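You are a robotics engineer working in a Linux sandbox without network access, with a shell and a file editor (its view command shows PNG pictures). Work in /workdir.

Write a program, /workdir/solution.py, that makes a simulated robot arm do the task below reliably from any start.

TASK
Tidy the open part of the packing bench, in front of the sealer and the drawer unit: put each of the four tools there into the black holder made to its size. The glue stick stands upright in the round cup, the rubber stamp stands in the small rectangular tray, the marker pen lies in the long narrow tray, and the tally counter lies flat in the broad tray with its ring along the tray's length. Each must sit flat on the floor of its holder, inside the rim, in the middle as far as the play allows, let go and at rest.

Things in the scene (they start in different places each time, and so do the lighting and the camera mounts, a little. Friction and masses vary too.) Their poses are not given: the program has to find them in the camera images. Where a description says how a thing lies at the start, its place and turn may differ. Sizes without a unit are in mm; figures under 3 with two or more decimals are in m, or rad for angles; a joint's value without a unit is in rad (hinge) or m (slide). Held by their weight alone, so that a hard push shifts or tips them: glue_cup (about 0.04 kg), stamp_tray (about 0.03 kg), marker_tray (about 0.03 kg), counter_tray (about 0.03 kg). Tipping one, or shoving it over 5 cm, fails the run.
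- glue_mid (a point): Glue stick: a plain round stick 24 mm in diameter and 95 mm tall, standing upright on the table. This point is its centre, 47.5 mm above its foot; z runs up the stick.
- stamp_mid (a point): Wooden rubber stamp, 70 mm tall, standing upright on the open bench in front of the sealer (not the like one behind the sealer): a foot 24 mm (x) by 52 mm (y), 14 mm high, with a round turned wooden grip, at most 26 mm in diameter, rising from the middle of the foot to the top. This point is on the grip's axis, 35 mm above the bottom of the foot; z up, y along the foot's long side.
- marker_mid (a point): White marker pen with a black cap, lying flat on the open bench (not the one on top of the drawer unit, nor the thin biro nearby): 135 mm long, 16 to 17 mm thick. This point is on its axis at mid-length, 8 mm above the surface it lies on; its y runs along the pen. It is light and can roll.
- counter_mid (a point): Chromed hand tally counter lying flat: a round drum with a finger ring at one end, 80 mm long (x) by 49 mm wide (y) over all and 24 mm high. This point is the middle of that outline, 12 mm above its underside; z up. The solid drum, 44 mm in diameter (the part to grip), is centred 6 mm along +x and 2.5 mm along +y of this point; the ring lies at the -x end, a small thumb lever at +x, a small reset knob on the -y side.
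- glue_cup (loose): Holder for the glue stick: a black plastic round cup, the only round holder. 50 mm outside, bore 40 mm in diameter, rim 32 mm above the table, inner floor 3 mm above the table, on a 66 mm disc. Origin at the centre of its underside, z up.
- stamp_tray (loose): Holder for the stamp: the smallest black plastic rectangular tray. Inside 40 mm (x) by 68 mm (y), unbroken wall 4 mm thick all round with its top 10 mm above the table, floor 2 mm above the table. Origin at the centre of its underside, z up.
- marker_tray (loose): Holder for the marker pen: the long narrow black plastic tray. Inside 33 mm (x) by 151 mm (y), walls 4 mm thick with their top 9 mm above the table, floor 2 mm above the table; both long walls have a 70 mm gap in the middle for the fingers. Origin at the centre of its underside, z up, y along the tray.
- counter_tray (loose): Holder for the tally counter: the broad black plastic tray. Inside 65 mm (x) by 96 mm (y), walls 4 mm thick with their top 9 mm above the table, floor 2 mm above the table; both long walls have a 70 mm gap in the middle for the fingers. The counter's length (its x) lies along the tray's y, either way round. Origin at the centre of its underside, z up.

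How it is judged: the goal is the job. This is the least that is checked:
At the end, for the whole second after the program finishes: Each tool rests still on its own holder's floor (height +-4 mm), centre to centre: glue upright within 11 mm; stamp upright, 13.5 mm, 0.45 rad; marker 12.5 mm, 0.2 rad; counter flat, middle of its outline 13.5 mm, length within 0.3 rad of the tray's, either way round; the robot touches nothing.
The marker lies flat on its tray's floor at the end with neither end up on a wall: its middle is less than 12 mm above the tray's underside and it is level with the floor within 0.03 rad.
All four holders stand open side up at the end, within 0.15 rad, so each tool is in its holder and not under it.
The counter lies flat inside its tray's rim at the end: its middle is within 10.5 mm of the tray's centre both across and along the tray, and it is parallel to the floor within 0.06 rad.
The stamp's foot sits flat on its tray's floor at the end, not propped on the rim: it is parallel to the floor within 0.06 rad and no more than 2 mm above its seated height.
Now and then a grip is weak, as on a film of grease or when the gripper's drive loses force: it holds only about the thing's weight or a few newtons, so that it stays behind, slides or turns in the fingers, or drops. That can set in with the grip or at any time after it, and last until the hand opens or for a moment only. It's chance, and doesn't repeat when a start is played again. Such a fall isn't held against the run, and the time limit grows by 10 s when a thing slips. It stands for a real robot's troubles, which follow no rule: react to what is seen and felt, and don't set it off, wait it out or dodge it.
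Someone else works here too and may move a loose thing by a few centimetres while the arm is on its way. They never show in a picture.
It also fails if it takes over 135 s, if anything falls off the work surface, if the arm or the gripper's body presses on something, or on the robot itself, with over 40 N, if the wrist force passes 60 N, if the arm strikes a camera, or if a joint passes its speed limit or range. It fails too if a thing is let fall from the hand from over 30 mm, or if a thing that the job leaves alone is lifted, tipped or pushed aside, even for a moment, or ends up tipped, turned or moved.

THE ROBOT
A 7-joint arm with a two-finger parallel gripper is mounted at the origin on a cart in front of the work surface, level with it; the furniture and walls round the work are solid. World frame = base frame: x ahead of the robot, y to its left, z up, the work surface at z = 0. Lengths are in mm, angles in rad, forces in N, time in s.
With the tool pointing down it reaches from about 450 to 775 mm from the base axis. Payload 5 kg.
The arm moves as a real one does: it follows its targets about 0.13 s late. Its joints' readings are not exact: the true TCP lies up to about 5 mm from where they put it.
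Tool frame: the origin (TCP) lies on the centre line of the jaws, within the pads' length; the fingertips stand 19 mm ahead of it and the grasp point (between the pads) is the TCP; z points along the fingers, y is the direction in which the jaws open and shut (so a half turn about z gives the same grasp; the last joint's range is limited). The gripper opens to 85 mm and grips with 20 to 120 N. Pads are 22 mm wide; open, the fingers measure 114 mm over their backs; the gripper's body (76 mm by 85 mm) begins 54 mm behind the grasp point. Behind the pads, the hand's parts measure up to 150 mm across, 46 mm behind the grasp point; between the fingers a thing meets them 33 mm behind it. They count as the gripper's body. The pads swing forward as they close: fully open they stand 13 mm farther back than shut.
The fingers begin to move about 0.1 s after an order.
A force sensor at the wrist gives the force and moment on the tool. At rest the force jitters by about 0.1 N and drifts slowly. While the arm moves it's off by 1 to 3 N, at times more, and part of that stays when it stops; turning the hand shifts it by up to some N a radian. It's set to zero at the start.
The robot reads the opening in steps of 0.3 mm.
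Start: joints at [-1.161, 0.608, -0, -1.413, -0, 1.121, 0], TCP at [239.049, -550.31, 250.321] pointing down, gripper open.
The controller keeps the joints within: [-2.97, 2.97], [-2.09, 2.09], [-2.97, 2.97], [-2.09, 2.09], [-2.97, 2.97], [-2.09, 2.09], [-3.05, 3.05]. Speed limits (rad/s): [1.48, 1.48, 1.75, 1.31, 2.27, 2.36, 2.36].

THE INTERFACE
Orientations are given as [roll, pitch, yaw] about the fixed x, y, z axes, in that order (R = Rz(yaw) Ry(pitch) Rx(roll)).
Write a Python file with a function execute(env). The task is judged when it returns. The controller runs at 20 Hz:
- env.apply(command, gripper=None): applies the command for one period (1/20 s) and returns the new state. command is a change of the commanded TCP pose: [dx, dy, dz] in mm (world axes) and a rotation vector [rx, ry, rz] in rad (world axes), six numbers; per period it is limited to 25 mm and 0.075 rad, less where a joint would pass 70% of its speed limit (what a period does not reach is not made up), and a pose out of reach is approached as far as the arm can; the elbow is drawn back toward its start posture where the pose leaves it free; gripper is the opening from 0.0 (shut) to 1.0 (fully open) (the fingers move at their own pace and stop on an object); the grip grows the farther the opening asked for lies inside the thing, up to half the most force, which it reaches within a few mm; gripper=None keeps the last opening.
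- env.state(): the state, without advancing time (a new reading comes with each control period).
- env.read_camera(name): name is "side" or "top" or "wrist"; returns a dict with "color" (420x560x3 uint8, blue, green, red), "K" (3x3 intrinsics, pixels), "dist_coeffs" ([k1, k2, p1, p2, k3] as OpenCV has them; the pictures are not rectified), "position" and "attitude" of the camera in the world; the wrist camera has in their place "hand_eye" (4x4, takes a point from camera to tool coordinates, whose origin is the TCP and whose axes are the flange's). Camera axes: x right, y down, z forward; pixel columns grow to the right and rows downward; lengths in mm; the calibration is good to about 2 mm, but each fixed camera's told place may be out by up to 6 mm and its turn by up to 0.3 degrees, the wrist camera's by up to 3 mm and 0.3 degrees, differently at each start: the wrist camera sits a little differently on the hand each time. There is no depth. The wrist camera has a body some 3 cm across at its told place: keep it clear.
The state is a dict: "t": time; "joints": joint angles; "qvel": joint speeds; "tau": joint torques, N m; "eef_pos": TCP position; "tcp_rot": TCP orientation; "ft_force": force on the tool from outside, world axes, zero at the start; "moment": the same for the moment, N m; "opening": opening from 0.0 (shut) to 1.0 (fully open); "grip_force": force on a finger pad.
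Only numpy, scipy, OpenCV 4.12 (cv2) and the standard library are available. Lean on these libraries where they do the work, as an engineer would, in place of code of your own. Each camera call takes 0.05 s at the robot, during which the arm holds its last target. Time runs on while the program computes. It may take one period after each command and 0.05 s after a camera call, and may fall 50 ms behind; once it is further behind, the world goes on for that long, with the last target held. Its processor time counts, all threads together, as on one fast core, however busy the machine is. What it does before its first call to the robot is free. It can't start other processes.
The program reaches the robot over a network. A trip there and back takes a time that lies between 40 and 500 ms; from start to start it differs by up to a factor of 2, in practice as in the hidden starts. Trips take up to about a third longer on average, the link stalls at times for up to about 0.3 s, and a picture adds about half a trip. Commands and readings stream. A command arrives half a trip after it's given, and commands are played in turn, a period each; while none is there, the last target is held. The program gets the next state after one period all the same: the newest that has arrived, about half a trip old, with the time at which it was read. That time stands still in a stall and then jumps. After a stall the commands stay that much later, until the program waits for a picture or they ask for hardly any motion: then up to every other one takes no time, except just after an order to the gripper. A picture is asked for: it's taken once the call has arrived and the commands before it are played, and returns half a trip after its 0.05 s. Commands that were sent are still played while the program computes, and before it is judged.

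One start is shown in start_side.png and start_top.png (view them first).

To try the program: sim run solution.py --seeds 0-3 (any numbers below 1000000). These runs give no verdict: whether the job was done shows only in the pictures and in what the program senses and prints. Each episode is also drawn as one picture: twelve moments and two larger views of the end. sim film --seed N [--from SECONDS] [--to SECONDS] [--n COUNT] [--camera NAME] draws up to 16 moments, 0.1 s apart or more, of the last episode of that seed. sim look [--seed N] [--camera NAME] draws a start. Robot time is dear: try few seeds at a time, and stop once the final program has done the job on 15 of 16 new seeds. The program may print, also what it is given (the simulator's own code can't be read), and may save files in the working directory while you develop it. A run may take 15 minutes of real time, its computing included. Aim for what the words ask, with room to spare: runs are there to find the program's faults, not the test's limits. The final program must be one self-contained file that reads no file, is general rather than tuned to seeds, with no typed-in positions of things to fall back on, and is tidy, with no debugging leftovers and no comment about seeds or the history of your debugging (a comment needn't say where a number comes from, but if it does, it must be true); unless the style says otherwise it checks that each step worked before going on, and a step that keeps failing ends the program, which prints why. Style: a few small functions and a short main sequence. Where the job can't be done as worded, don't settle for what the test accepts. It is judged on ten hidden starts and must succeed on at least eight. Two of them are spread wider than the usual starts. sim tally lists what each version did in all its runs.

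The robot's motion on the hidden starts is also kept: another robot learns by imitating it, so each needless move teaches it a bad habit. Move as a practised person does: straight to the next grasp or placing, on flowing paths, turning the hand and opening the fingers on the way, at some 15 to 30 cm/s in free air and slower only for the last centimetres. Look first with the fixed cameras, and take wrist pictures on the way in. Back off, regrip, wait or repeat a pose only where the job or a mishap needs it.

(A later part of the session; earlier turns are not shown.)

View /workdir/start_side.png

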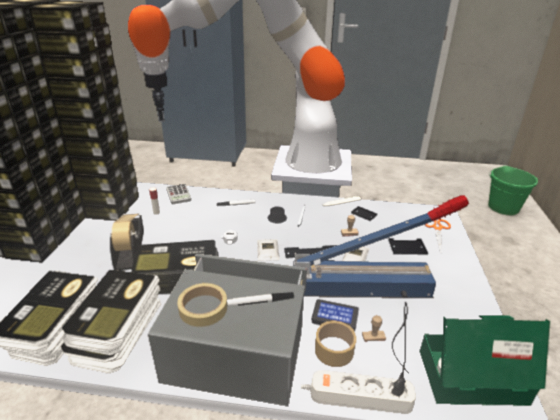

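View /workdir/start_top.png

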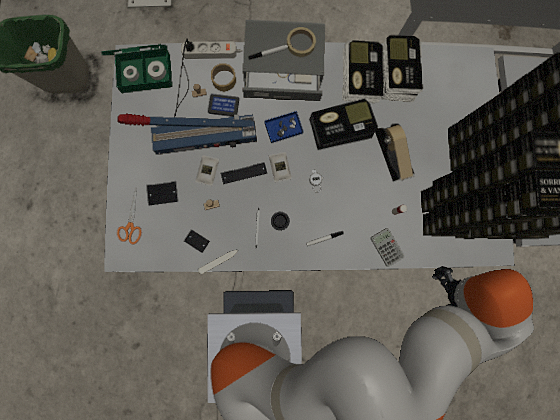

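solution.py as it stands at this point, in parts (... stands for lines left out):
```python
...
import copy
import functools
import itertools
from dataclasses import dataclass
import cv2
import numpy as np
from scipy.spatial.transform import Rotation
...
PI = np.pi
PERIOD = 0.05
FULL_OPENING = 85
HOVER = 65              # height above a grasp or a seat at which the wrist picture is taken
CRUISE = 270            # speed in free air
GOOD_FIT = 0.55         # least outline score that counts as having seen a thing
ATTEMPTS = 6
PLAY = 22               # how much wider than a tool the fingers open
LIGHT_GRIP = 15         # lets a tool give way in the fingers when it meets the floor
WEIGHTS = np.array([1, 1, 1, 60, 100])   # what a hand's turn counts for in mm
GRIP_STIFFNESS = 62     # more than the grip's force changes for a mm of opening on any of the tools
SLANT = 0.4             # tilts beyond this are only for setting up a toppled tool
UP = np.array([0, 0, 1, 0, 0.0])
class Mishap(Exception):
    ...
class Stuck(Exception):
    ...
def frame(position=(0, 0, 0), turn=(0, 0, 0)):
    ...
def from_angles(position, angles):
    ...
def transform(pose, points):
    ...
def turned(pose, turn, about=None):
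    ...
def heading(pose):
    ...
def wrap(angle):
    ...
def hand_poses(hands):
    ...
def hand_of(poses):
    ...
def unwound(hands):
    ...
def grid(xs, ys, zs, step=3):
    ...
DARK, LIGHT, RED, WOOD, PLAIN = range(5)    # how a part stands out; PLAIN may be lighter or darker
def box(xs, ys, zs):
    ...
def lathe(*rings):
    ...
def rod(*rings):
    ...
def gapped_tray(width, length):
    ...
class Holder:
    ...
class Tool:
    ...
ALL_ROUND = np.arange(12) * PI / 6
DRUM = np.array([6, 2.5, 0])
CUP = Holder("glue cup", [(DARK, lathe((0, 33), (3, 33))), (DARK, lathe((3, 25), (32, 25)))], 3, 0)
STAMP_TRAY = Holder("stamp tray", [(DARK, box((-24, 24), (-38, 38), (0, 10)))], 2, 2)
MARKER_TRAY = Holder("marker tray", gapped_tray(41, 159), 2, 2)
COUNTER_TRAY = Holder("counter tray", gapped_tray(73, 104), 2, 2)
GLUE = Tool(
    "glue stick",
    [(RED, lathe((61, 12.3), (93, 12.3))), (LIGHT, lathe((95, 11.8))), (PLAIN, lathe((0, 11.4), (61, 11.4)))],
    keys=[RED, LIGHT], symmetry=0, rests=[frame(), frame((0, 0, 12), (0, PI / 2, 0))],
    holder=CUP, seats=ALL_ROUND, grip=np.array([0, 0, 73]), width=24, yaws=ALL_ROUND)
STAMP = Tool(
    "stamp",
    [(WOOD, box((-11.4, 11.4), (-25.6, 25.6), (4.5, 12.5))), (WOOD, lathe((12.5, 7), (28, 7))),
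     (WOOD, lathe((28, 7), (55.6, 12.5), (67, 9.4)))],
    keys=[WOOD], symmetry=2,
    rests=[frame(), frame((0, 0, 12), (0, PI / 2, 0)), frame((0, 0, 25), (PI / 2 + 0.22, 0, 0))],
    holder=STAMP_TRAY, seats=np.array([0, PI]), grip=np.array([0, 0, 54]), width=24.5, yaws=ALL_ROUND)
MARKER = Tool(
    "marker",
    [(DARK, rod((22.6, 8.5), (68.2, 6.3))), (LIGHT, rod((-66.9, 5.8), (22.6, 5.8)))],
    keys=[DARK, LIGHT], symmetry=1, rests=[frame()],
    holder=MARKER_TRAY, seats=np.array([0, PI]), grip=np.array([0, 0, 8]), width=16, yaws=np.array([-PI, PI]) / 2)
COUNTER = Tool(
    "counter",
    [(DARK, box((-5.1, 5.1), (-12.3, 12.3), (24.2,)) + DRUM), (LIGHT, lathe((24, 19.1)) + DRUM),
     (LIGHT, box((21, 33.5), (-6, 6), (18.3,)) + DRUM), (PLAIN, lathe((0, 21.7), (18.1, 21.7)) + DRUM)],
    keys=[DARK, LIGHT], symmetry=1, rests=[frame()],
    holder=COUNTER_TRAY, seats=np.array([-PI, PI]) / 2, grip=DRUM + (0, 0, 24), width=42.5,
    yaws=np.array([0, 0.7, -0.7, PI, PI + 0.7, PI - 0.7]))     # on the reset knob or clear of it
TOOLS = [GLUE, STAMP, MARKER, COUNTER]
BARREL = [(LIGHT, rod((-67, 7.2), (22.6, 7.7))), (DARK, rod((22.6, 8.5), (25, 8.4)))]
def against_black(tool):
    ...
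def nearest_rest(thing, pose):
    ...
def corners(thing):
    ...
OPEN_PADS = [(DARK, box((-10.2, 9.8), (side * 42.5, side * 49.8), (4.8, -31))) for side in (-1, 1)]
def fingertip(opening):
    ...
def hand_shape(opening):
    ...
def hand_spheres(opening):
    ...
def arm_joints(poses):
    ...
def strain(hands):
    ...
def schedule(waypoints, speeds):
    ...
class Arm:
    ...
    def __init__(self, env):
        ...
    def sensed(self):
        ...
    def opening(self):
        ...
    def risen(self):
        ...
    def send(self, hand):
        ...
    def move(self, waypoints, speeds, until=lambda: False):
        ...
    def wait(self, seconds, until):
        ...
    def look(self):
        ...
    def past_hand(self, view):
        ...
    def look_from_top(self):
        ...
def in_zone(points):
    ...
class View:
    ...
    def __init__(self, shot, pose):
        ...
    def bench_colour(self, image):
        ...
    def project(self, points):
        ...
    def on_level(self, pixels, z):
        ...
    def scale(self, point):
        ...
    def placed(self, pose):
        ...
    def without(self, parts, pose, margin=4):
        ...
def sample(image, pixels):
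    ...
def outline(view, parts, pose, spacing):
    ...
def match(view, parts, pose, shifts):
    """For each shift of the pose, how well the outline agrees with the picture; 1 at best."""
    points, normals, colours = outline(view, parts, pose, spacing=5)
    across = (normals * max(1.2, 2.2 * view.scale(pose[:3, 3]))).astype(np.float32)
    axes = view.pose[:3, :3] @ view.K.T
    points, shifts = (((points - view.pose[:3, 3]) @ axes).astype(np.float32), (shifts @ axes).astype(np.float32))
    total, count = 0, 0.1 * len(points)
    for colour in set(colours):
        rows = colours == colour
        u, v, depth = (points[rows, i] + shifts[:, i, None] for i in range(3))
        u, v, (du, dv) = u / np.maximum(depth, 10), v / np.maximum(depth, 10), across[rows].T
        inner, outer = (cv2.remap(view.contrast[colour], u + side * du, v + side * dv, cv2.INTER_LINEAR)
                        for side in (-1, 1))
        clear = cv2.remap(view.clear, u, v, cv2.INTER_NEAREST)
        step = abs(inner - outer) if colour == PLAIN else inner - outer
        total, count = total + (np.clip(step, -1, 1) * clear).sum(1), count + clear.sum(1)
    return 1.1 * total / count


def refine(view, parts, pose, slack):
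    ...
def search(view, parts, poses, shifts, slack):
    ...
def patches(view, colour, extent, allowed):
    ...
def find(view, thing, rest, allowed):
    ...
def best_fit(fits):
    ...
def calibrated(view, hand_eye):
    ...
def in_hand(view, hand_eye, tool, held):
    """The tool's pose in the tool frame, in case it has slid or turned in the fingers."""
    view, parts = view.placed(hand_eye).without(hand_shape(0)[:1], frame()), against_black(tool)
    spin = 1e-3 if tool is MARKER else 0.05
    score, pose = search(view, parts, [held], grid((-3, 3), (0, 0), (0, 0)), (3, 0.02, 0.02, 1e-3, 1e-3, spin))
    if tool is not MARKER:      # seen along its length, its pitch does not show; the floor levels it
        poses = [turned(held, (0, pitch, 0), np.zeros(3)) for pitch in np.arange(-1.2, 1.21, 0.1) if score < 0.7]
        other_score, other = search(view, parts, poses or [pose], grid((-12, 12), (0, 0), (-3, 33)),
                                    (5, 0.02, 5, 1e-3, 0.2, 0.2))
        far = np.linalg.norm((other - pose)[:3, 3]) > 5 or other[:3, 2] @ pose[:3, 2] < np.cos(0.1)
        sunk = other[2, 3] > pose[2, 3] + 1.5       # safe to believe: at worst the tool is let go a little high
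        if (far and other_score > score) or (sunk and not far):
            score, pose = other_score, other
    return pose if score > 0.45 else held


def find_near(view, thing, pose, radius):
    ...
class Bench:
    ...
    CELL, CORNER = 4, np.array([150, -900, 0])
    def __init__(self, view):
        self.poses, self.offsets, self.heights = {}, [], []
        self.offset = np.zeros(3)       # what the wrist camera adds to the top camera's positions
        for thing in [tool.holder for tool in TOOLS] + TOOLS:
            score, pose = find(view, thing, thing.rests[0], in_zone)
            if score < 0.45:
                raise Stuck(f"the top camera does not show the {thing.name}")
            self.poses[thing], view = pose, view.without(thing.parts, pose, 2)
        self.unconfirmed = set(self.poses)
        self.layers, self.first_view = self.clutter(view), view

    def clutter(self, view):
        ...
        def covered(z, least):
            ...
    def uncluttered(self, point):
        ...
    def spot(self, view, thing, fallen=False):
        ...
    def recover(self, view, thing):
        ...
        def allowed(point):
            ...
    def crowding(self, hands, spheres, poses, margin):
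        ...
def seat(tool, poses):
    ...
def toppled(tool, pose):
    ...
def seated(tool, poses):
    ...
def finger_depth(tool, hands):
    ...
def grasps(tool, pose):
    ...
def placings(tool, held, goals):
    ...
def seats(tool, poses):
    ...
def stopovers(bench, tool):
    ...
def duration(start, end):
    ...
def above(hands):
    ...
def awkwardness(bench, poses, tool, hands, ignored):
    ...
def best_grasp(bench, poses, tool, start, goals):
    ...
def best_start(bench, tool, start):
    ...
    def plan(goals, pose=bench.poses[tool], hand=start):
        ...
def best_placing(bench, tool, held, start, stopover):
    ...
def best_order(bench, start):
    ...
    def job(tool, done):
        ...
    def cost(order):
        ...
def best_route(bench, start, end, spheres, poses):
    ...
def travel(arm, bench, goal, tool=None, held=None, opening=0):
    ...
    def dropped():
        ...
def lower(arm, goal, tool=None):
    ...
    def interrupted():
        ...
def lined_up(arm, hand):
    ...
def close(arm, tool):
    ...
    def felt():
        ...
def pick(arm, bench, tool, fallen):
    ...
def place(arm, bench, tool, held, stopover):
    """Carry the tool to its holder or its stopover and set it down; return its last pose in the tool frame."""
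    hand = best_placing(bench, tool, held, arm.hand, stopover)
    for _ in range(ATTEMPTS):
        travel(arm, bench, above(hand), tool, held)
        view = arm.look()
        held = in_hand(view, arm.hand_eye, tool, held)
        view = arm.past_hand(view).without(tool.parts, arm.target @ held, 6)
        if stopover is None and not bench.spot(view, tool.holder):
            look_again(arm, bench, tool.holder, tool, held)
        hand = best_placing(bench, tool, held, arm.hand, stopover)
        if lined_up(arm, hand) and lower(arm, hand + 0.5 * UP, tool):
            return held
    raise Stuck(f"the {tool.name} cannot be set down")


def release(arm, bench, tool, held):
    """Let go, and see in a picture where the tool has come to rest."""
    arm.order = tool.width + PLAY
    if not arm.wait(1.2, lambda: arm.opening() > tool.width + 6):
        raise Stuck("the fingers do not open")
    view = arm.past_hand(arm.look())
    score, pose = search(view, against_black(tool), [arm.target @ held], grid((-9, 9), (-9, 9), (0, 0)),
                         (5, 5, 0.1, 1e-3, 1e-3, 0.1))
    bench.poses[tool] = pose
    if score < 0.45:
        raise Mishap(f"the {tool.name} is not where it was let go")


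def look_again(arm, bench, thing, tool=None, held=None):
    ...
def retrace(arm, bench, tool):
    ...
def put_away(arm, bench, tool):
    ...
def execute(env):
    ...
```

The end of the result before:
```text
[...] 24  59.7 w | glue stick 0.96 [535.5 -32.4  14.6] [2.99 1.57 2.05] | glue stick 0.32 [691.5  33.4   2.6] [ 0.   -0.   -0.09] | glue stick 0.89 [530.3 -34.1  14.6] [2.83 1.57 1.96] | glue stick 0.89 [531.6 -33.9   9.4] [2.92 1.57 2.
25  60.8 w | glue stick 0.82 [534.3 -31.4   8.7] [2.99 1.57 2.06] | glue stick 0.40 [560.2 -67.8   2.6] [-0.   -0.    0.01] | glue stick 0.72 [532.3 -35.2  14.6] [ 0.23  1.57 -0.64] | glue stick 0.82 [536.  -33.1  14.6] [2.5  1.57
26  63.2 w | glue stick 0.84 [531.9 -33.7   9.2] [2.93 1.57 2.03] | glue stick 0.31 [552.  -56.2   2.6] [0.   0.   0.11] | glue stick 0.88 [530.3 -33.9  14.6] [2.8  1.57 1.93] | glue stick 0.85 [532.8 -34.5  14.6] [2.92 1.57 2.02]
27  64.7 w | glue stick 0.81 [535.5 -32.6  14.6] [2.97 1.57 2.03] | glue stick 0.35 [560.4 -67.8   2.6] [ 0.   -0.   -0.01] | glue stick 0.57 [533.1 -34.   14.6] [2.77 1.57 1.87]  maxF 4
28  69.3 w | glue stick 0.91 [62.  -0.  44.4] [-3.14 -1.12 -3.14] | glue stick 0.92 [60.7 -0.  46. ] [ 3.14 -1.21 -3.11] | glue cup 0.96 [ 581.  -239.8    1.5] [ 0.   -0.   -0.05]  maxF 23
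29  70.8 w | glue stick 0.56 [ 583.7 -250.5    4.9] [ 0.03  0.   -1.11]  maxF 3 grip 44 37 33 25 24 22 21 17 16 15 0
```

```bash
cd /workdir/dev; python3 view.py 8 "[18,19,20,21,27,28,29,9,11,12,14,16]" | awk '$1>=18'; python3 view.py 8 50.4 52.4
```

View /tmp/m0.png

```text
18 48.3 glue stick 0.00 [334.6 233.3   2.6] [-0.   -0.    0.01]
18 48.3 glue stick 0.32 [574.3 -82.    2.6] [-0.    0.    0.07]
18 48.3 glue stick 0.85 [531.2 -33.9  14.6] [2.95 1.57 2.07]
18 48.3 glue stick 0.67 [533.4 -33.7  14.6] [3.01 1.57 2.12]
19 50.5 glue stick 0.82 [535.8 -32.7  14.6] [3.03 1.57 2.09]
19 50.5 glue stick 0.39 [560.4 -67.5   2.6] [ 0.   -0.    0.02]
19 50.5 glue stick 0.54 [533.4 -34.1  14.6] [2.8  1.57 1.9 ]
20 52.9 glue stick 0.96 [535.7 -32.4  14.6] [3.03 1.57 2.09]
20 52.9 glue stick 0.36 [551.4 -56.2   2.6] [-0.    0.    0.02]
20 52.9 glue stick 0.87 [530.2 -34.1  14.6] [2.83 1.57 1.96]
20 52.9 glue stick 0.87 [531.8 -33.9   9.4] [2.92 1.57 2.03]
21 53.9 glue stick 0.82 [534.3 -31.3   9. ] [3.02 1.57 2.09]
21 53.9 glue stick 0.40 [560.4 -68.2   2.6] [-0.    0.    0.01]
21 53.9 glue stick 0.75 [532.3 -34.9  14.6] [ 0.27  1.57 -0.61]
21 53.9 glue stick 0.82 [536.  -32.9  14.6] [2.6  1.57 1.67]
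22 56.3 glue stick 0.95 [535.7 -32.5  14.6] [2.94 1.57 2.  ]
22 56.3 glue stick 0.49 [695.5  35.5   2.6] [ 0.   -0.   -0.07]
22 56.3 glue stick 0.91 [530.7 -33.8  14.6] [2.81 1.57 1.93]
22 56.3 glue stick 0.87 [531.9 -33.8   9.2] [2.92 1.57 2.03]
23 57.3 glue stick 0.62 [532.6 -33.4  10.6] [2.86 1.57 1.96]
23 57.3 glue stick 0.41 [560.3 -67.7   2.6] [ 0.   -0.    0.03]
23 57.3 glue stick 0.62 [533.2 -34.1  14.6] [2.85 1.57 1.96]
23 57.3 glue stick 0.82 [535.9 -32.8  14.6] [2.95 1.57 2.02]
24 59.7 glue stick 0.96 [535.5 -32.4  14.6] [2.99 1.57 2.05]
24 59.7 glue stick 0.32 [691.5  33.4   2.6] [ 0.   -0.   -0.09]
24 59.7 glue stick 0.89 [530.3 -34.1  14.6] [2.83 1.57 1.96]
24 59.7 glue stick 0.89 [531.6 -33.9   9.4] [2.92 1.57 2.03]
25 60.8 glue stick 0.82 [534.3 -31.4   8.7] [2.99 1.57 2.06]
25 60.8 glue stick 0.40 [560.2 -67.8   2.6] [-0.   -0.    0.01]
25 60.8 glue stick 0.72 [532.3 -35.2  14.6] [ 0.23  1.57 -0.64]
25 60.8 glue stick 0.82 [536.  -33.1  14.6] [2.5  1.57 1.57]
26 63.2 glue stick 0.84 [531.9 -33.7   9.2] [2.93 1.57 2.03]
26 63.2 glue stick 0.31 [552.  -56.2   2.6] [0.   0.   0.11]
26 63.2 glue stick 0.88 [530.3 -33.9  14.6] [2.8  1.57 1.93]
26 63.2 glue stick 0.85 [532.8 -34.5  14.6] [2.92 1.57 2.02]
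27 64.7 glue stick 0.81 [535.5 -32.6  14.6] [2.97 1.57 2.03]
27 64.7 glue stick 0.35 [560.4 -67.8   2.6] [ 0.   -0.   -0.01]
27 64.7 glue stick 0.57 [533.1 -34.   14.6] [2.77 1.57 1.87]
28 69.3 glue stick 0.91 [62.  -0.  44.4] [-3.14 -1.12 -3.14]
28 69.3 glue stick 0.92 [60.7 -0.  46. ] [ 3.14 -1.21 -3.11]
28 69.3 glue cup 0.96 [ 581.  -239.8    1.5] [ 0.   -0.   -0.05]
29 70.8 glue stick 0.56 [ 583.7 -250.5    4.9] [ 0.03  0.   -1.11]
50.65 [ 598.6 -115.1   93.6] [ 598.7 -115.2   93.7] F [1.3 1.6 0.3] g 46.0 46.1 0.0
50.69 [ 598.1 -114.6   93.2] [ 598.7 -115.2   93.7] F [1.  1.8 0.4] g 46.0 46.1 0.0
50.73 [ 597.1 -113.3   92.3] [ 598.7 -115.2   93.7] F [1.3 1.8 0.5] g 46.0 46.1 0.0
50.80 [ 595.3 -111.1   90.7] [ 598.6 -115.1   93.6] F [1.2 1.6 0.5] g 46.0 46.1 0.0
50.85 [ 592.7 -108.    88.5] [ 598.3 -114.7   93.3] F [1.6 1.3 1. ] g 46.0 46.1 0.0
50.90 [ 589.6 -104.2   85.7] [ 597.6 -113.9   92.7] F [1.6 0.7 0.7] g 46.0 46.1 0.0
50.94 [ 586.4 -100.3   82.3] [ 596.6 -112.6   91.8] F [1.7 1.1 0.2] g 46.0 46.1 0.0
51.00 [583.5 -96.8  78.5] [ 594.4 -109.9   89.8] F [1.3 0.9 0.2] g 46.0 46.1 0.0
51.05 [581.4 -94.2  73.9] [ 591.9 -106.8   87.5] F [1.2 0.9 0.6] g 46.0 46.1 0.0
51.10 [580.  -92.6  68.7] [ 589.1 -103.4   84.7] F [0.9 2.2 1. ] g 46.0 46.1 0.0
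51.13 [579.4 -91.8  62.8] [ 587.2 -101.1   82.5] F [0.9 2.7 0.6] g 46.0 46.1 0.0
51.20 [579.1 -91.5  56.6] [583.9 -97.   77.3] F [0.8 2.4 0.1] g 46.0 46.1 0.0
51.25 [579.1 -91.5  50.5] [582.  -94.8  72.7] F [0.9 2.8 0.5] g 46.0 46.1 0.0
51.30 [579.1 -91.5  44.9] [580.7 -93.2  67.4] F [1.2 2.2 0.5] g 46.0 46.1 0.0
51.35 [579.1 -91.5  40.1] [580.  -92.4  61.8] F [0.9 1.6 0.6] g 46.0 46.1 0.0
51.40 [579.1 -91.5  36.3] [579.6 -91.9  55.8] F [ 1.   2.6 -0. ] g 46.0 46.1 0.0
51.45 [579.1 -91.5  33.5] [579.3 -91.6  50.5] F [ 0.4  1.6 -0. ] g 46.0 46.1 0.0
51.48 [579.1 -91.5  31.4] [579.2 -91.6  47.3] F [1.3 1.6 0.2] g 46.0 46.1 0.0
51.55 [579.1 -91.5  30.1] [579.1 -91.5  41.5] F [ 1.3  1.7 -0.3] g 46.0 46.1 0.0
51.60 [579.1 -91.5  29.2] [579.1 -91.5  37.8] F [ 1.1  1.3 -1. ] g 46.0 46.1 0.0
51.65 [579.1 -91.5  28.8] [579.  -91.4  34.8] F [ 0.9  2.  -1.4] g 46.0 46.1 0.0
51.68 [579.1 -91.5  28.7] [579.  -91.4  33.2] F [1.5 2.3 2.9] g 46.0 46.1 1.5
51.75 [579.1 -91.5  28.7] [579.2 -91.3  31.5] F [ 0.2  0.7 28.5] g 46.0 46.1 11.5
51.79 [579.1 -91.5  28.9] [579.4 -91.3  31. ] F [-0.3  0.2 32.9] g 46.0 46.1 13.2
51.85 [579.1 -91.5  29.9] [578.8 -91.7  29.7] F [-7.5 -4.4  7.9] g 46.0 46.1 5.4
51.90 [579.1 -91.5  32.3] [578.6 -91.8  29.2] F [-6.8 -4.1 10.7] g 46.0 46.1 5.6
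51.94 [579.1 -91.5  36.5] [578.6 -91.8  29.1] F [-7.  -4.2 10.2] g 46.0 46.1 5.6
51.99 [579.1 -91.5  42.6] [578.6 -91.8  29.4] F [-6.7 -3.7  5.7] g 46.0 46.1 5.0
52.05 [579.1 -91.5  50.1] [578.5 -91.8  30.5] F [-5.3 -1.9 -4.8] g 46.0 46.1 3.0
52.10 [579.1 -91.5  58.4] [578.5 -91.6  32.9] F [ 1.9  1.8 -2. ] g 46.0 46.1 0.0
52.15 [579.1 -91.5  66.9] [578.9 -91.5  37.1] F [ 1.3  1.7 -0.9] g 46.0 46.1 0.0
52.20 [579.1 -91.4  75.7] [579.  -91.4  42.7] F [ 0.8  1.7 -1.7] g 46.0 46.1 0.0
52.24 [579.1 -91.4  85.1] [579.  -91.4  48.4] F [ 0.9  1.4 -0.4] g 46.0 46.1 0.0
52.30 [579.1 -91.4  95.3] [579.1 -91.5  57.3] F [ 1.3  1.8 -1. ] g 46.0 46.1 0.0
52.35 [579.1 -91.4 106. ] [579.1 -91.5  65.6] F [ 0.9  2.6 -0.1] g 85.0 46.1 0.0
52.39 [579.2 -91.4 116.1] [579.1 -91.5  72.8] F [ 1.2  3.1 -0.6] g 85.0 46.1 0.0
```

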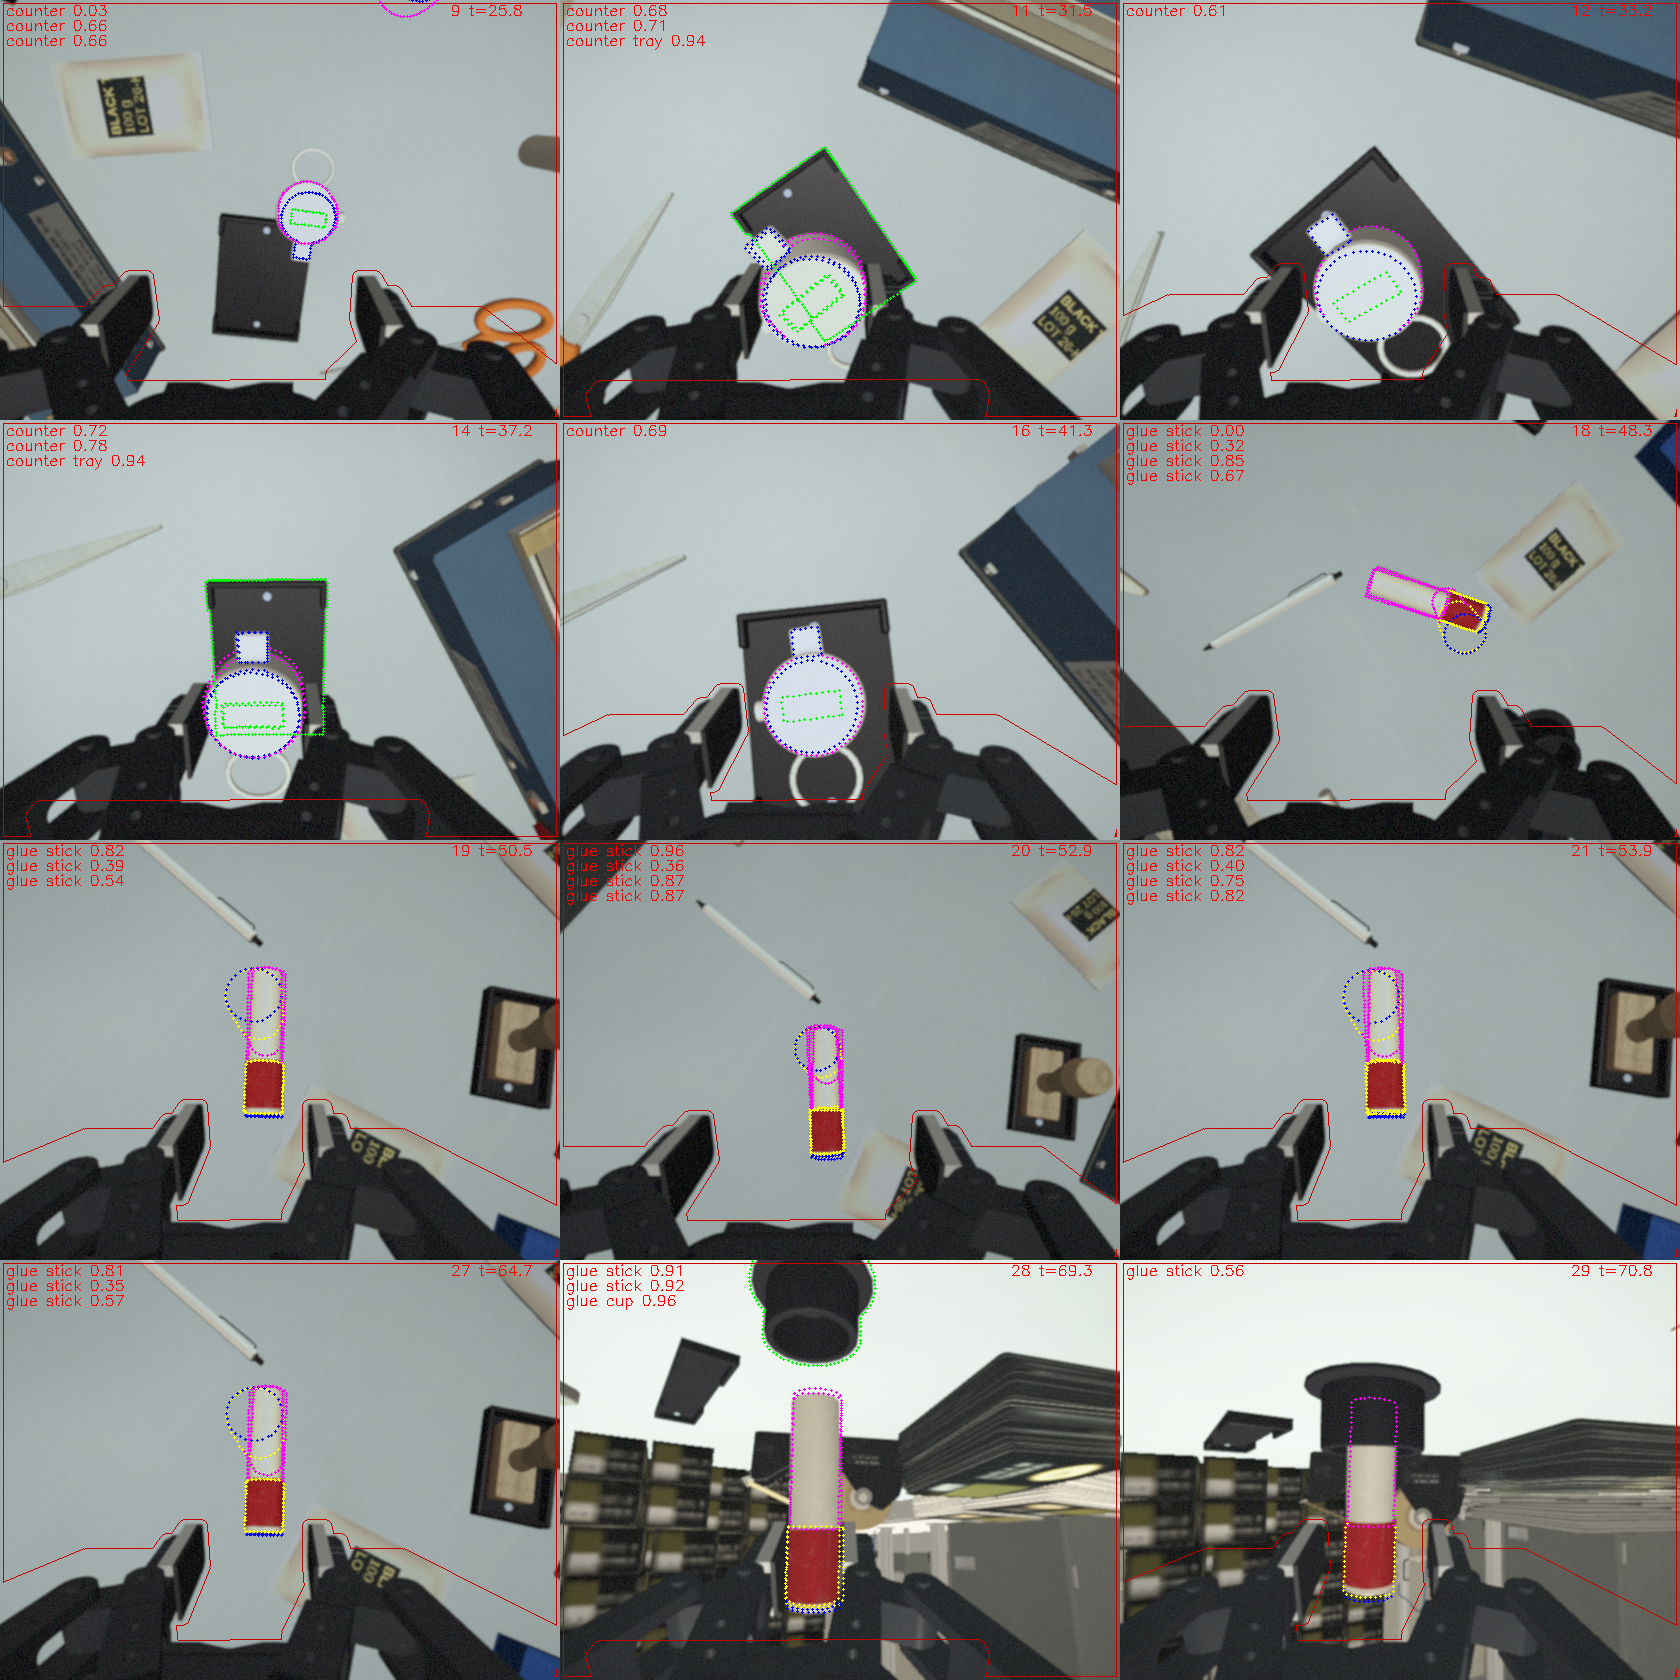

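```bash
cd /workdir/dev; python3 view.py 7 "[10,11,12,13,14,17,22,23,24]" >/dev/null; python3 view.py 7 60.0 61.2
```

View /tmp/m0.png

```text
60.00 [484.  137.7  62.5] [484.  137.7  86.8] F [-0.8  1.  -1.2] g 22.3 22.2 31.4
60.04 [484.  137.7  60.5] [484.  137.7  81.8] F [ 0.2  0.  -1.7] g 22.4 22.2 31.3
60.09 [484.  137.7  59.2] [484.  137.7  76.3] F [-0.3  0.4 -0.8] g 22.4 22.2 30.8
60.15 [484.  137.7  58.4] [484.  137.7  70.8] F [-0.2 -0.5 -1.1] g 22.4 22.2 29.9
60.20 [484.  137.7  58. ] [484.  137.7  66.9] F [-0.3  0.4 -1.4] g 22.5 22.2 26.6
60.24 [484.  137.7  57.8] [483.9 137.7  64.3] F [-0.1  0.5 -1.7] g 22.5 22.5 25.4
60.30 [484.  137.7  57.8] [483.9 137.7  61.6] F [-0.5 -0.1 -1.2] g 22.5 22.5 24.7
60.34 [484.  137.7  57.8] [483.8 137.8  60.6] F [-0.2 -0.7 28.6] g 46.5 22.5 25.1
60.40 [484.  137.7  57.8] [483.7 137.9  60.1] F [-1.2 -1.5 42.6] g 46.5 22.5 24.0
60.44 [484.  137.7  57.8] [483.9 137.9  59.5] F [-0.3 -0.4 29.7] g 46.5 22.5 20.6
60.50 [484.  137.7  57.8] [483.9 137.9  59.1] F [-0.4 -1.2 33.7] g 46.5 22.5 19.0
60.52 [484.  137.7  57.8] [483.8 137.9  59.1] F [-1.  -1.1 33.4] g 46.5 22.5 18.7
60.52 [484.  137.7  57.8] [483.8 137.9  59.1] F [-1.  -1.1 33.4] g 46.5 22.5 18.7
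60.52 [484.  137.7  57.8] [483.8 137.9  59.1] F [-1.  -1.1 33.4] g 46.5 22.5 18.7
60.52 [484.  137.7  57.8] [483.8 137.9  59.1] F [-1.  -1.1 33.4] g 46.5 22.5 18.7
60.73 [484.  137.7  57.8] [484.  137.7  57.8] F [-0.3  0.2 -0.1] g 46.5 46.4 0.0
60.81 [484.  137.7  57.8] [484.  137.7  57.8] F [-0.4  0.1 -0.1] g 46.5 46.4 0.0
```

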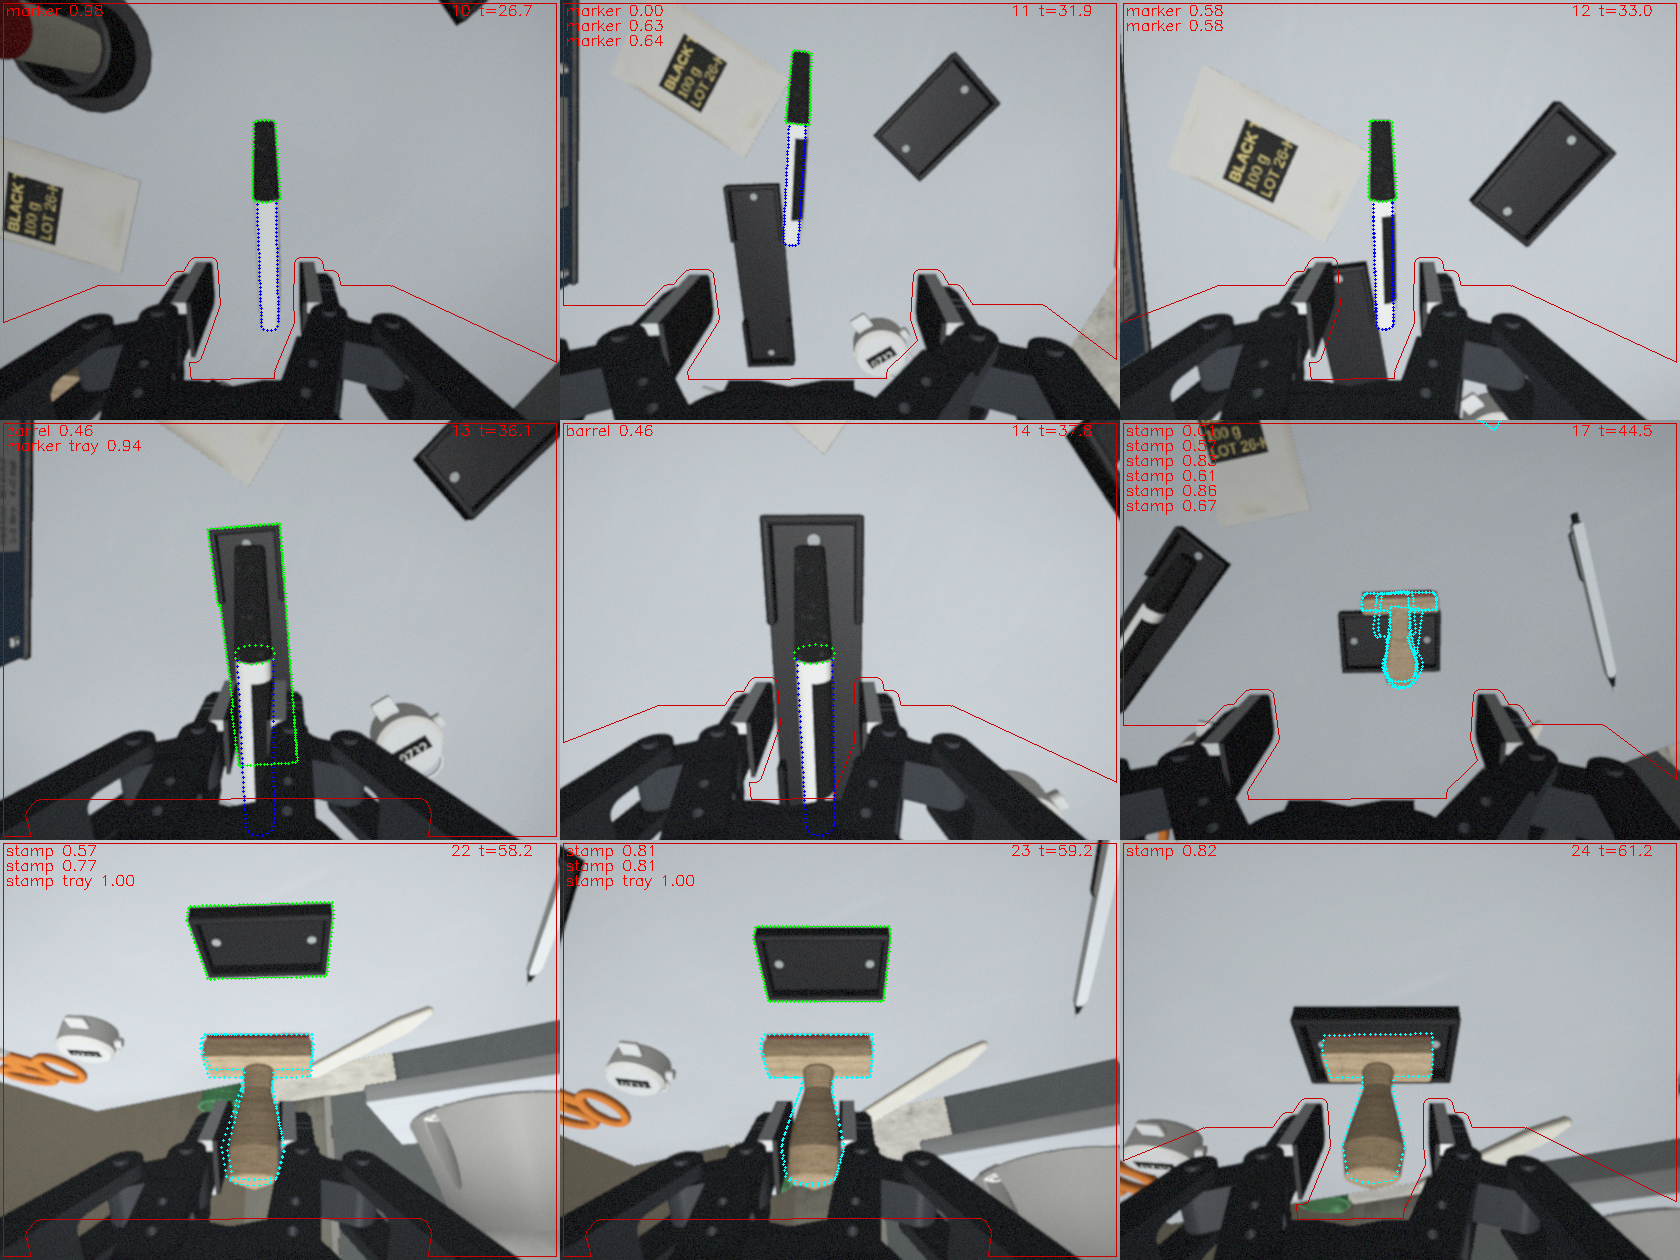

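```bash
cd /workdir && cp solution.py dev/v10.py && (cd dev; python3 t1.py > /tmp/a.txt); python3 - <<'P'
s=open('solution.py').read()
def rep(a,b):
    global s
    assert s.count(a)==1,a; s=s.replace(a,b)
rep('''        sunk = other[2, 3] > pose[2, 3] + 1.5       # safe to believe: at worst the tool is let go a little high
        if (far and other_score > score) or (sunk and not far):
            score, pose = other_score, other
''','''        if far and other_score > score:
            score, pose = other_score, other
        elif not far and (pose - other)[:3, 3] @ pose[:3, 2] > 1.5:
            pose[:3, 3] = other[:3, 3]      # a little sunk; if not, the tool is only let go a little high
''')
rep('''        total, count = total + (np.clip(step, -1, 1) * clear).sum(1), count + clear.sum(1)
''','''        worst = -0.2 if colour == LIGHT else -1     # a light part may carry dark print
        total, count = total + (np.clip(step, worst, 1) * clear).sum(1), count + clear.sum(1)
''')
rep('''        if lined_up(arm, hand) and lower(arm, hand + 0.5 * UP, tool):
''','''        spare = 0.5 + 3 * abs(hand[4])      # a slanted hand knows the tool's height less well
        if lined_up(arm, hand) and lower(arm, hand + spare * UP, tool):
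''')
rep('''    if score < 0.45:
        raise Mishap(f"the {tool.name} is not where it was let go")''','''    if score < 0.35:
        raise Mishap(f"the {tool.name} is not where it was let go")''')
open('solution.py','w').write(s)
P
cd dev; python3 t1.py > /tmp/b.txt; cat t1.py; head -30 /tmp/b.txt; diff /tmp/a.txt /tmp/b.txt | wc -l
```

```text
import sys; sys.path.insert(0,'/workdir')
from solution import *
import time
from common import load
def fixed(c): return View(c,from_angles(c['position'],c['attitude']))
def draw(im,v,parts,T,f=1,off=(0,0),col=None):
    P,n,c=outline(v,parts,T,1.5)
    for p,k in zip(v.project(P),c): cv2.circle(im,tuple(((p-off+.5)*f).astype(int).tolist()),1,col or [(0,255,0),(255,0,0),(0,255,255),(255,255,0),(255,0,255)][k],-1)
def show(v): return (v.relative**.4545*170).clip(0,255).astype(np.uint8)
ALL=[CUP,STAMP_TRAY,MARKER_TRAY,COUNTER_TRAY,GLUE,STAMP,MARKER,COUNTER]
if __name__=='__main__':
  import solution
  ims=[]; F=solution.find; sc=[]
  def f2(*a): r=F(*a); sc.append(r[0]); return r
  solution.find=f2
  for s in range(24):
    sc.clear(); t=time.process_time(); v=fixed(load(s)['top']); b=Bench(v); t1=time.process_time()
    start=np.array([239,-550,250,-1.161,0]); order=best_order(b,start); t2=time.process_time()
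    im=np.full((200,375,3),255,np.uint8)
    for (d,h),c in zip(b.layers,(200,130,50)): im[d==0]=c
    im=cv2.resize(im[::-1,::-1],None,fx=2,fy=2,interpolation=0)
    px=lambda p:(int((600-p[1])/2),int((950-p[0])/2))
    for th,T in b.poses.items(): cv2.polylines(im,[cv2.convexHull(np.array([px(p) for p in transform(T,corners(th))]))],True,(0,0,0) if th in TOOLS else (0,150,0))
    hand=start; poses=dict(b.poses); out=''
    for k,tool in enumerate(order):
        c,pk,pl=best_grasp(b,poses,tool,hand,seats(tool,poses)); out+=' | %s %.1f t%.2f a%.1f %.1f'%(tool.name[:6],c,pk[4],awkwardness(b,poses,tool,pk[None],[tool])[0],awkwardness(b,poses,tool,pl[None],[tool,tool.holder])[0]); hand=pl; poses[tool]=seat(tool,poses)
        for h,col in((pk,(0,0,255)),(pl,(255,0,0))):
            S=hand_spheres(tool.width+24)
            for p,r in list(zip(transform(hand_poses(h),S[:,:3]),S[:,3])):
                if r in(7,19,24,93): cv2.circle(im,px(p),int(r/2),col,1)
            cv2.putText(im,str(k),px(h),0,.5,col,2)
    cv2.putText(im,str(s),(5,390),0,.8,(0,0,0),2)
    print(s,' '.join('%.2f'%r for r in sc),'%.2fs %.2fs'%(t1-t,t2-t1),out); ims.append(im)
  for k in range(3): cv2.imwrite(f'/tmp/m{k}.png',np.vstack([np.hstack(ims[k*8+i:k*8+i+2]) for i in range(0,8,2)]))
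0 1.00 1.00 1.00 1.00 0.79 1.00 0.95 0.97 1.14s 0.11s  | glue s 2.4 t0.00 a0.0 0.0 | marker 2.7 t0.00 a0.0 0.0 | stamp 2.3 t0.00 a0.0 0.0 | counte 1.7 t0.00 a0.0 0.0
1 1.00 1.00 0.99 1.00 0.70 1.00 0.97 0.90 1.10s 0.14s  | glue s 3.6 t0.00 a0.0 0.0 | counte 3.7 t0.17 a0.2 0.2 | marker 2.5 t0.00 a0.0 0.0 | stamp 2.3 t0.00 a0.0 0.0
2 1.00 1.00 1.00 1.00 0.77 0.99 0.97 0.90 1.14s 0.13s  | glue s 2.5 t0.00 a0.0 0.0 | stamp 2.8 t0.00 a0.0 0.0 | marker 4.9 t0.00 a0.0 0.0 | counte 2.8 t-0.17 a0.3 0.2
3 1.00 1.00 0.99 1.00 0.70 0.99 1.00 0.97 1.03s 0.09s  | counte 4.2 t0.00 a0.0 0.0 | marker 2.3 t0.00 a0.0 0.0 | stamp 3.0 t0.00 a0.0 0.0 | glue s 1.4 t0.00 a0.0 0.0
4 1.00 1.00 1.00 0.99 0.78 1.00 0.98 0.91 0.81s 0.09s  | counte 3.9 t0.00 a0.0 0.0 | stamp 3.3 t0.00 a0.0 0.0 | glue s 2.2 t0.00 a0.0 0.0 | marker 1.5 t0.00 a0.0 0.0
5 1.00 1.00 1.00 1.00 0.73 1.00 0.98 0.79 0.74s 0.10s  | glue s 4.0 t0.00 a0.0 0.0 | marker 3.2 t0.00 a0.0 0.0 | counte 2.6 t0.00 a0.0 0.0 | stamp 2.4 t0.17 a0.2 0.4
6 1.00 0.99 1.00 1.00 0.72 0.97 0.96 0.76 0.78s 0.08s  | counte 4.1 t0.00 a0.0 0.0 | stamp 1.8 t0.00 a0.0 0.0 | glue s 3.0 t0.00 a0.0 0.0 | marker 1.4 t0.00 a0.0 0.0
7 1.00 1.00 1.00 1.00 0.72 1.00 1.00 0.84 0.87s 0.08s  | glue s 2.3 t0.00 a0.0 0.0 | marker 2.2 t0.00 a0.0 0.0 | stamp 1.8 t0.00 a0.0 0.0 | counte 3.5 t0.00 a0.0 0.0
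8 1.00 1.00 1.00 1.00 0.78 1.00 0.99 0.92 0.67s 0.08s  | stamp 4.5 t-0.17 a0.2 0.3 | counte 3.0 t0.00 a0.0 0.0 | glue s 3.0 t0.00 a0.0 0.0 | marker 1.7 t0.00 a0.0 0.0
9 1.00 1.00 1.00 1.00 0.73 0.99 0.96 0.97 0.71s 0.08s  | stamp 2.5 t0.00 a0.0 0.0 | glue s 2.4 t-0.17 a0.2 0.2 | marker 3.1 t0.00 a0.0 0.0 | counte 2.2 t0.00 a0.0 0.0
10 1.00 1.00 1.00 1.00 0.76 0.99 0.98 0.94 0.79s 0.12s  | counte 3.8 t0.00 a0.0 0.0 | stamp 3.5 t0.00 a0.0 0.0 | glue s 2.5 t0.00 a0.0 0.0 | marker 2.7 t0.00 a0.0 0.0
11 1.00 1.00 1.00 0.99 0.71 0.99 0.93 0.96 0.78s 0.09s  | stamp 3.3 t0.00 a0.0 0.0 | marker 4.9 t0.17 a0.2 0.2 | counte 3.0 t0.00 a0.0 0.1 | glue s 1.7 t0.00 a0.0 0.0
12 1.00 1.00 1.00 0.99 0.75 1.00 0.99 0.90 0.67s 0.08s  | glue s 2.6 t0.00 a0.0 0.0 | marker 2.5 t0.00 a0.0 0.0 | stamp 3.4 t0.00 a0.0 0.0 | counte 2.1 t0.00 a0.0 0.0
13 1.00 1.00 1.00 1.00 0.71 1.00 0.96 0.82 0.61s 0.08s  | counte 4.2 t0.17 a0.2 0.2 | marker 1.7 t0.00 a0.0 0.0 | stamp 2.0 t0.00 a0.0 0.0 | glue s 2.8 t0.00 a0.0 0.0
14 1.00 1.00 1.00 1.00 0.73 0.99 0.99 0.88 0.78s 0.11s  | glue s 5.7 t-0.17 a0.2 0.2 | stamp 4.4 t-0.17 a0.2 0.2 | marker 2.4 t0.00 a0.0 0.0 | counte 1.3 t0.00 a0.0 0.0
15 1.00 1.00 1.00 0.99 0.76 1.00 1.00 0.80 0.77s 0.09s  | counte 4.5 t0.00 a0.0 0.3 | stamp 1.8 t0.00 a0.0 0.0 | glue s 2.6 t0.00 a0.0 0.0 | marker 1.4 t0.00 a0.0 0.0
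16 1.00 1.00 0.99 1.00 0.72 1.00 0.95 0.90 0.75s 0.08s  | stamp 2.7 t0.00 a0.0 0.0 | glue s 3.0 t0.00 a0.0 0.0 | marker 2.8 t0.00 a0.0 0.1 | counte 1.6 t0.00 a0.0 0.0
17 1.00 0.99 1.00 1.00 0.73 1.00 0.96 0.89 0.62s 0.08s  | counte 2.5 t0.00 a0.0 0.4 | glue s 3.1 t0.00 a0.0 0.0 | marker 2.0 t0.00 a0.0 0.0 | stamp 2.4 t0.00 a0.0 0.0
18 1.00 1.00 1.00 1.00 0.79 0.99 0.99 0.98 0.77s 0.11s  | stamp 3.2 t0.00 a0.0 0.0 | glue s 3.2 t-0.17 a0.2 0.2 | counte 2.3 t0.00 a0.1 0.0 | marker 3.3 t0.00 a0.0 0.1
19 1.00 1.00 1.00 1.00 0.78 1.00 0.96 0.78 0.69s 0.08s  | counte 3.3 t0.00 a0.0 0.0 | marker 2.1 t0.00 a0.0 0.0 | glue s 3.0 t0.00 a0.0 0.0 | stamp 2.5 t0.17 a0.2 0.2
20 1.00 1.00 1.00 1.00 0.72 0.97 0.84 0.94 0.82s 0.08s  | stamp 2.8 t0.17 a0.2 0.2 | counte 4.2 t0.17 a0.4 0.2 | glue s 1.8 t0.00 a0.0 0.0 | marker 2.1 t0.00 a0.0 0.0
21 1.00 1.00 0.99 1.00 0.72 0.97 0.94 0.95 0.65s 0.08s  | glue s 2.4 t0.00 a0.0 0.0 | marker 5.1 t-0.34 a2.7 0.6 | counte 2.4 t0.00 a0.0 0.0 | stamp 1.8 t0.00 a0.0 0.0
22 1.00 1.00 1.00 1.00 0.82 0.99 0.98 0.81 0.71s 0.08s  | counte 2.3 t0.00 a0.0 0.0 | stamp 3.9 t0.00 a0.0 0.0 | marker 1.8 t0.00 a0.0 0.3 | glue s 3.1 t0.00 a0.0 0.0
23 1.00 1.00 1.00 0.99 0.74 1.00 0.95 0.96 0.83s 0.08s  | counte 3.7 t0.00 a0.1 0.5 | marker 4.3 t0.00 a0.0 0.0 | glue s 1.9 t0.00 a0.0 0.0 | stamp 2.4 t0.00 a0.0 0.0
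50
```

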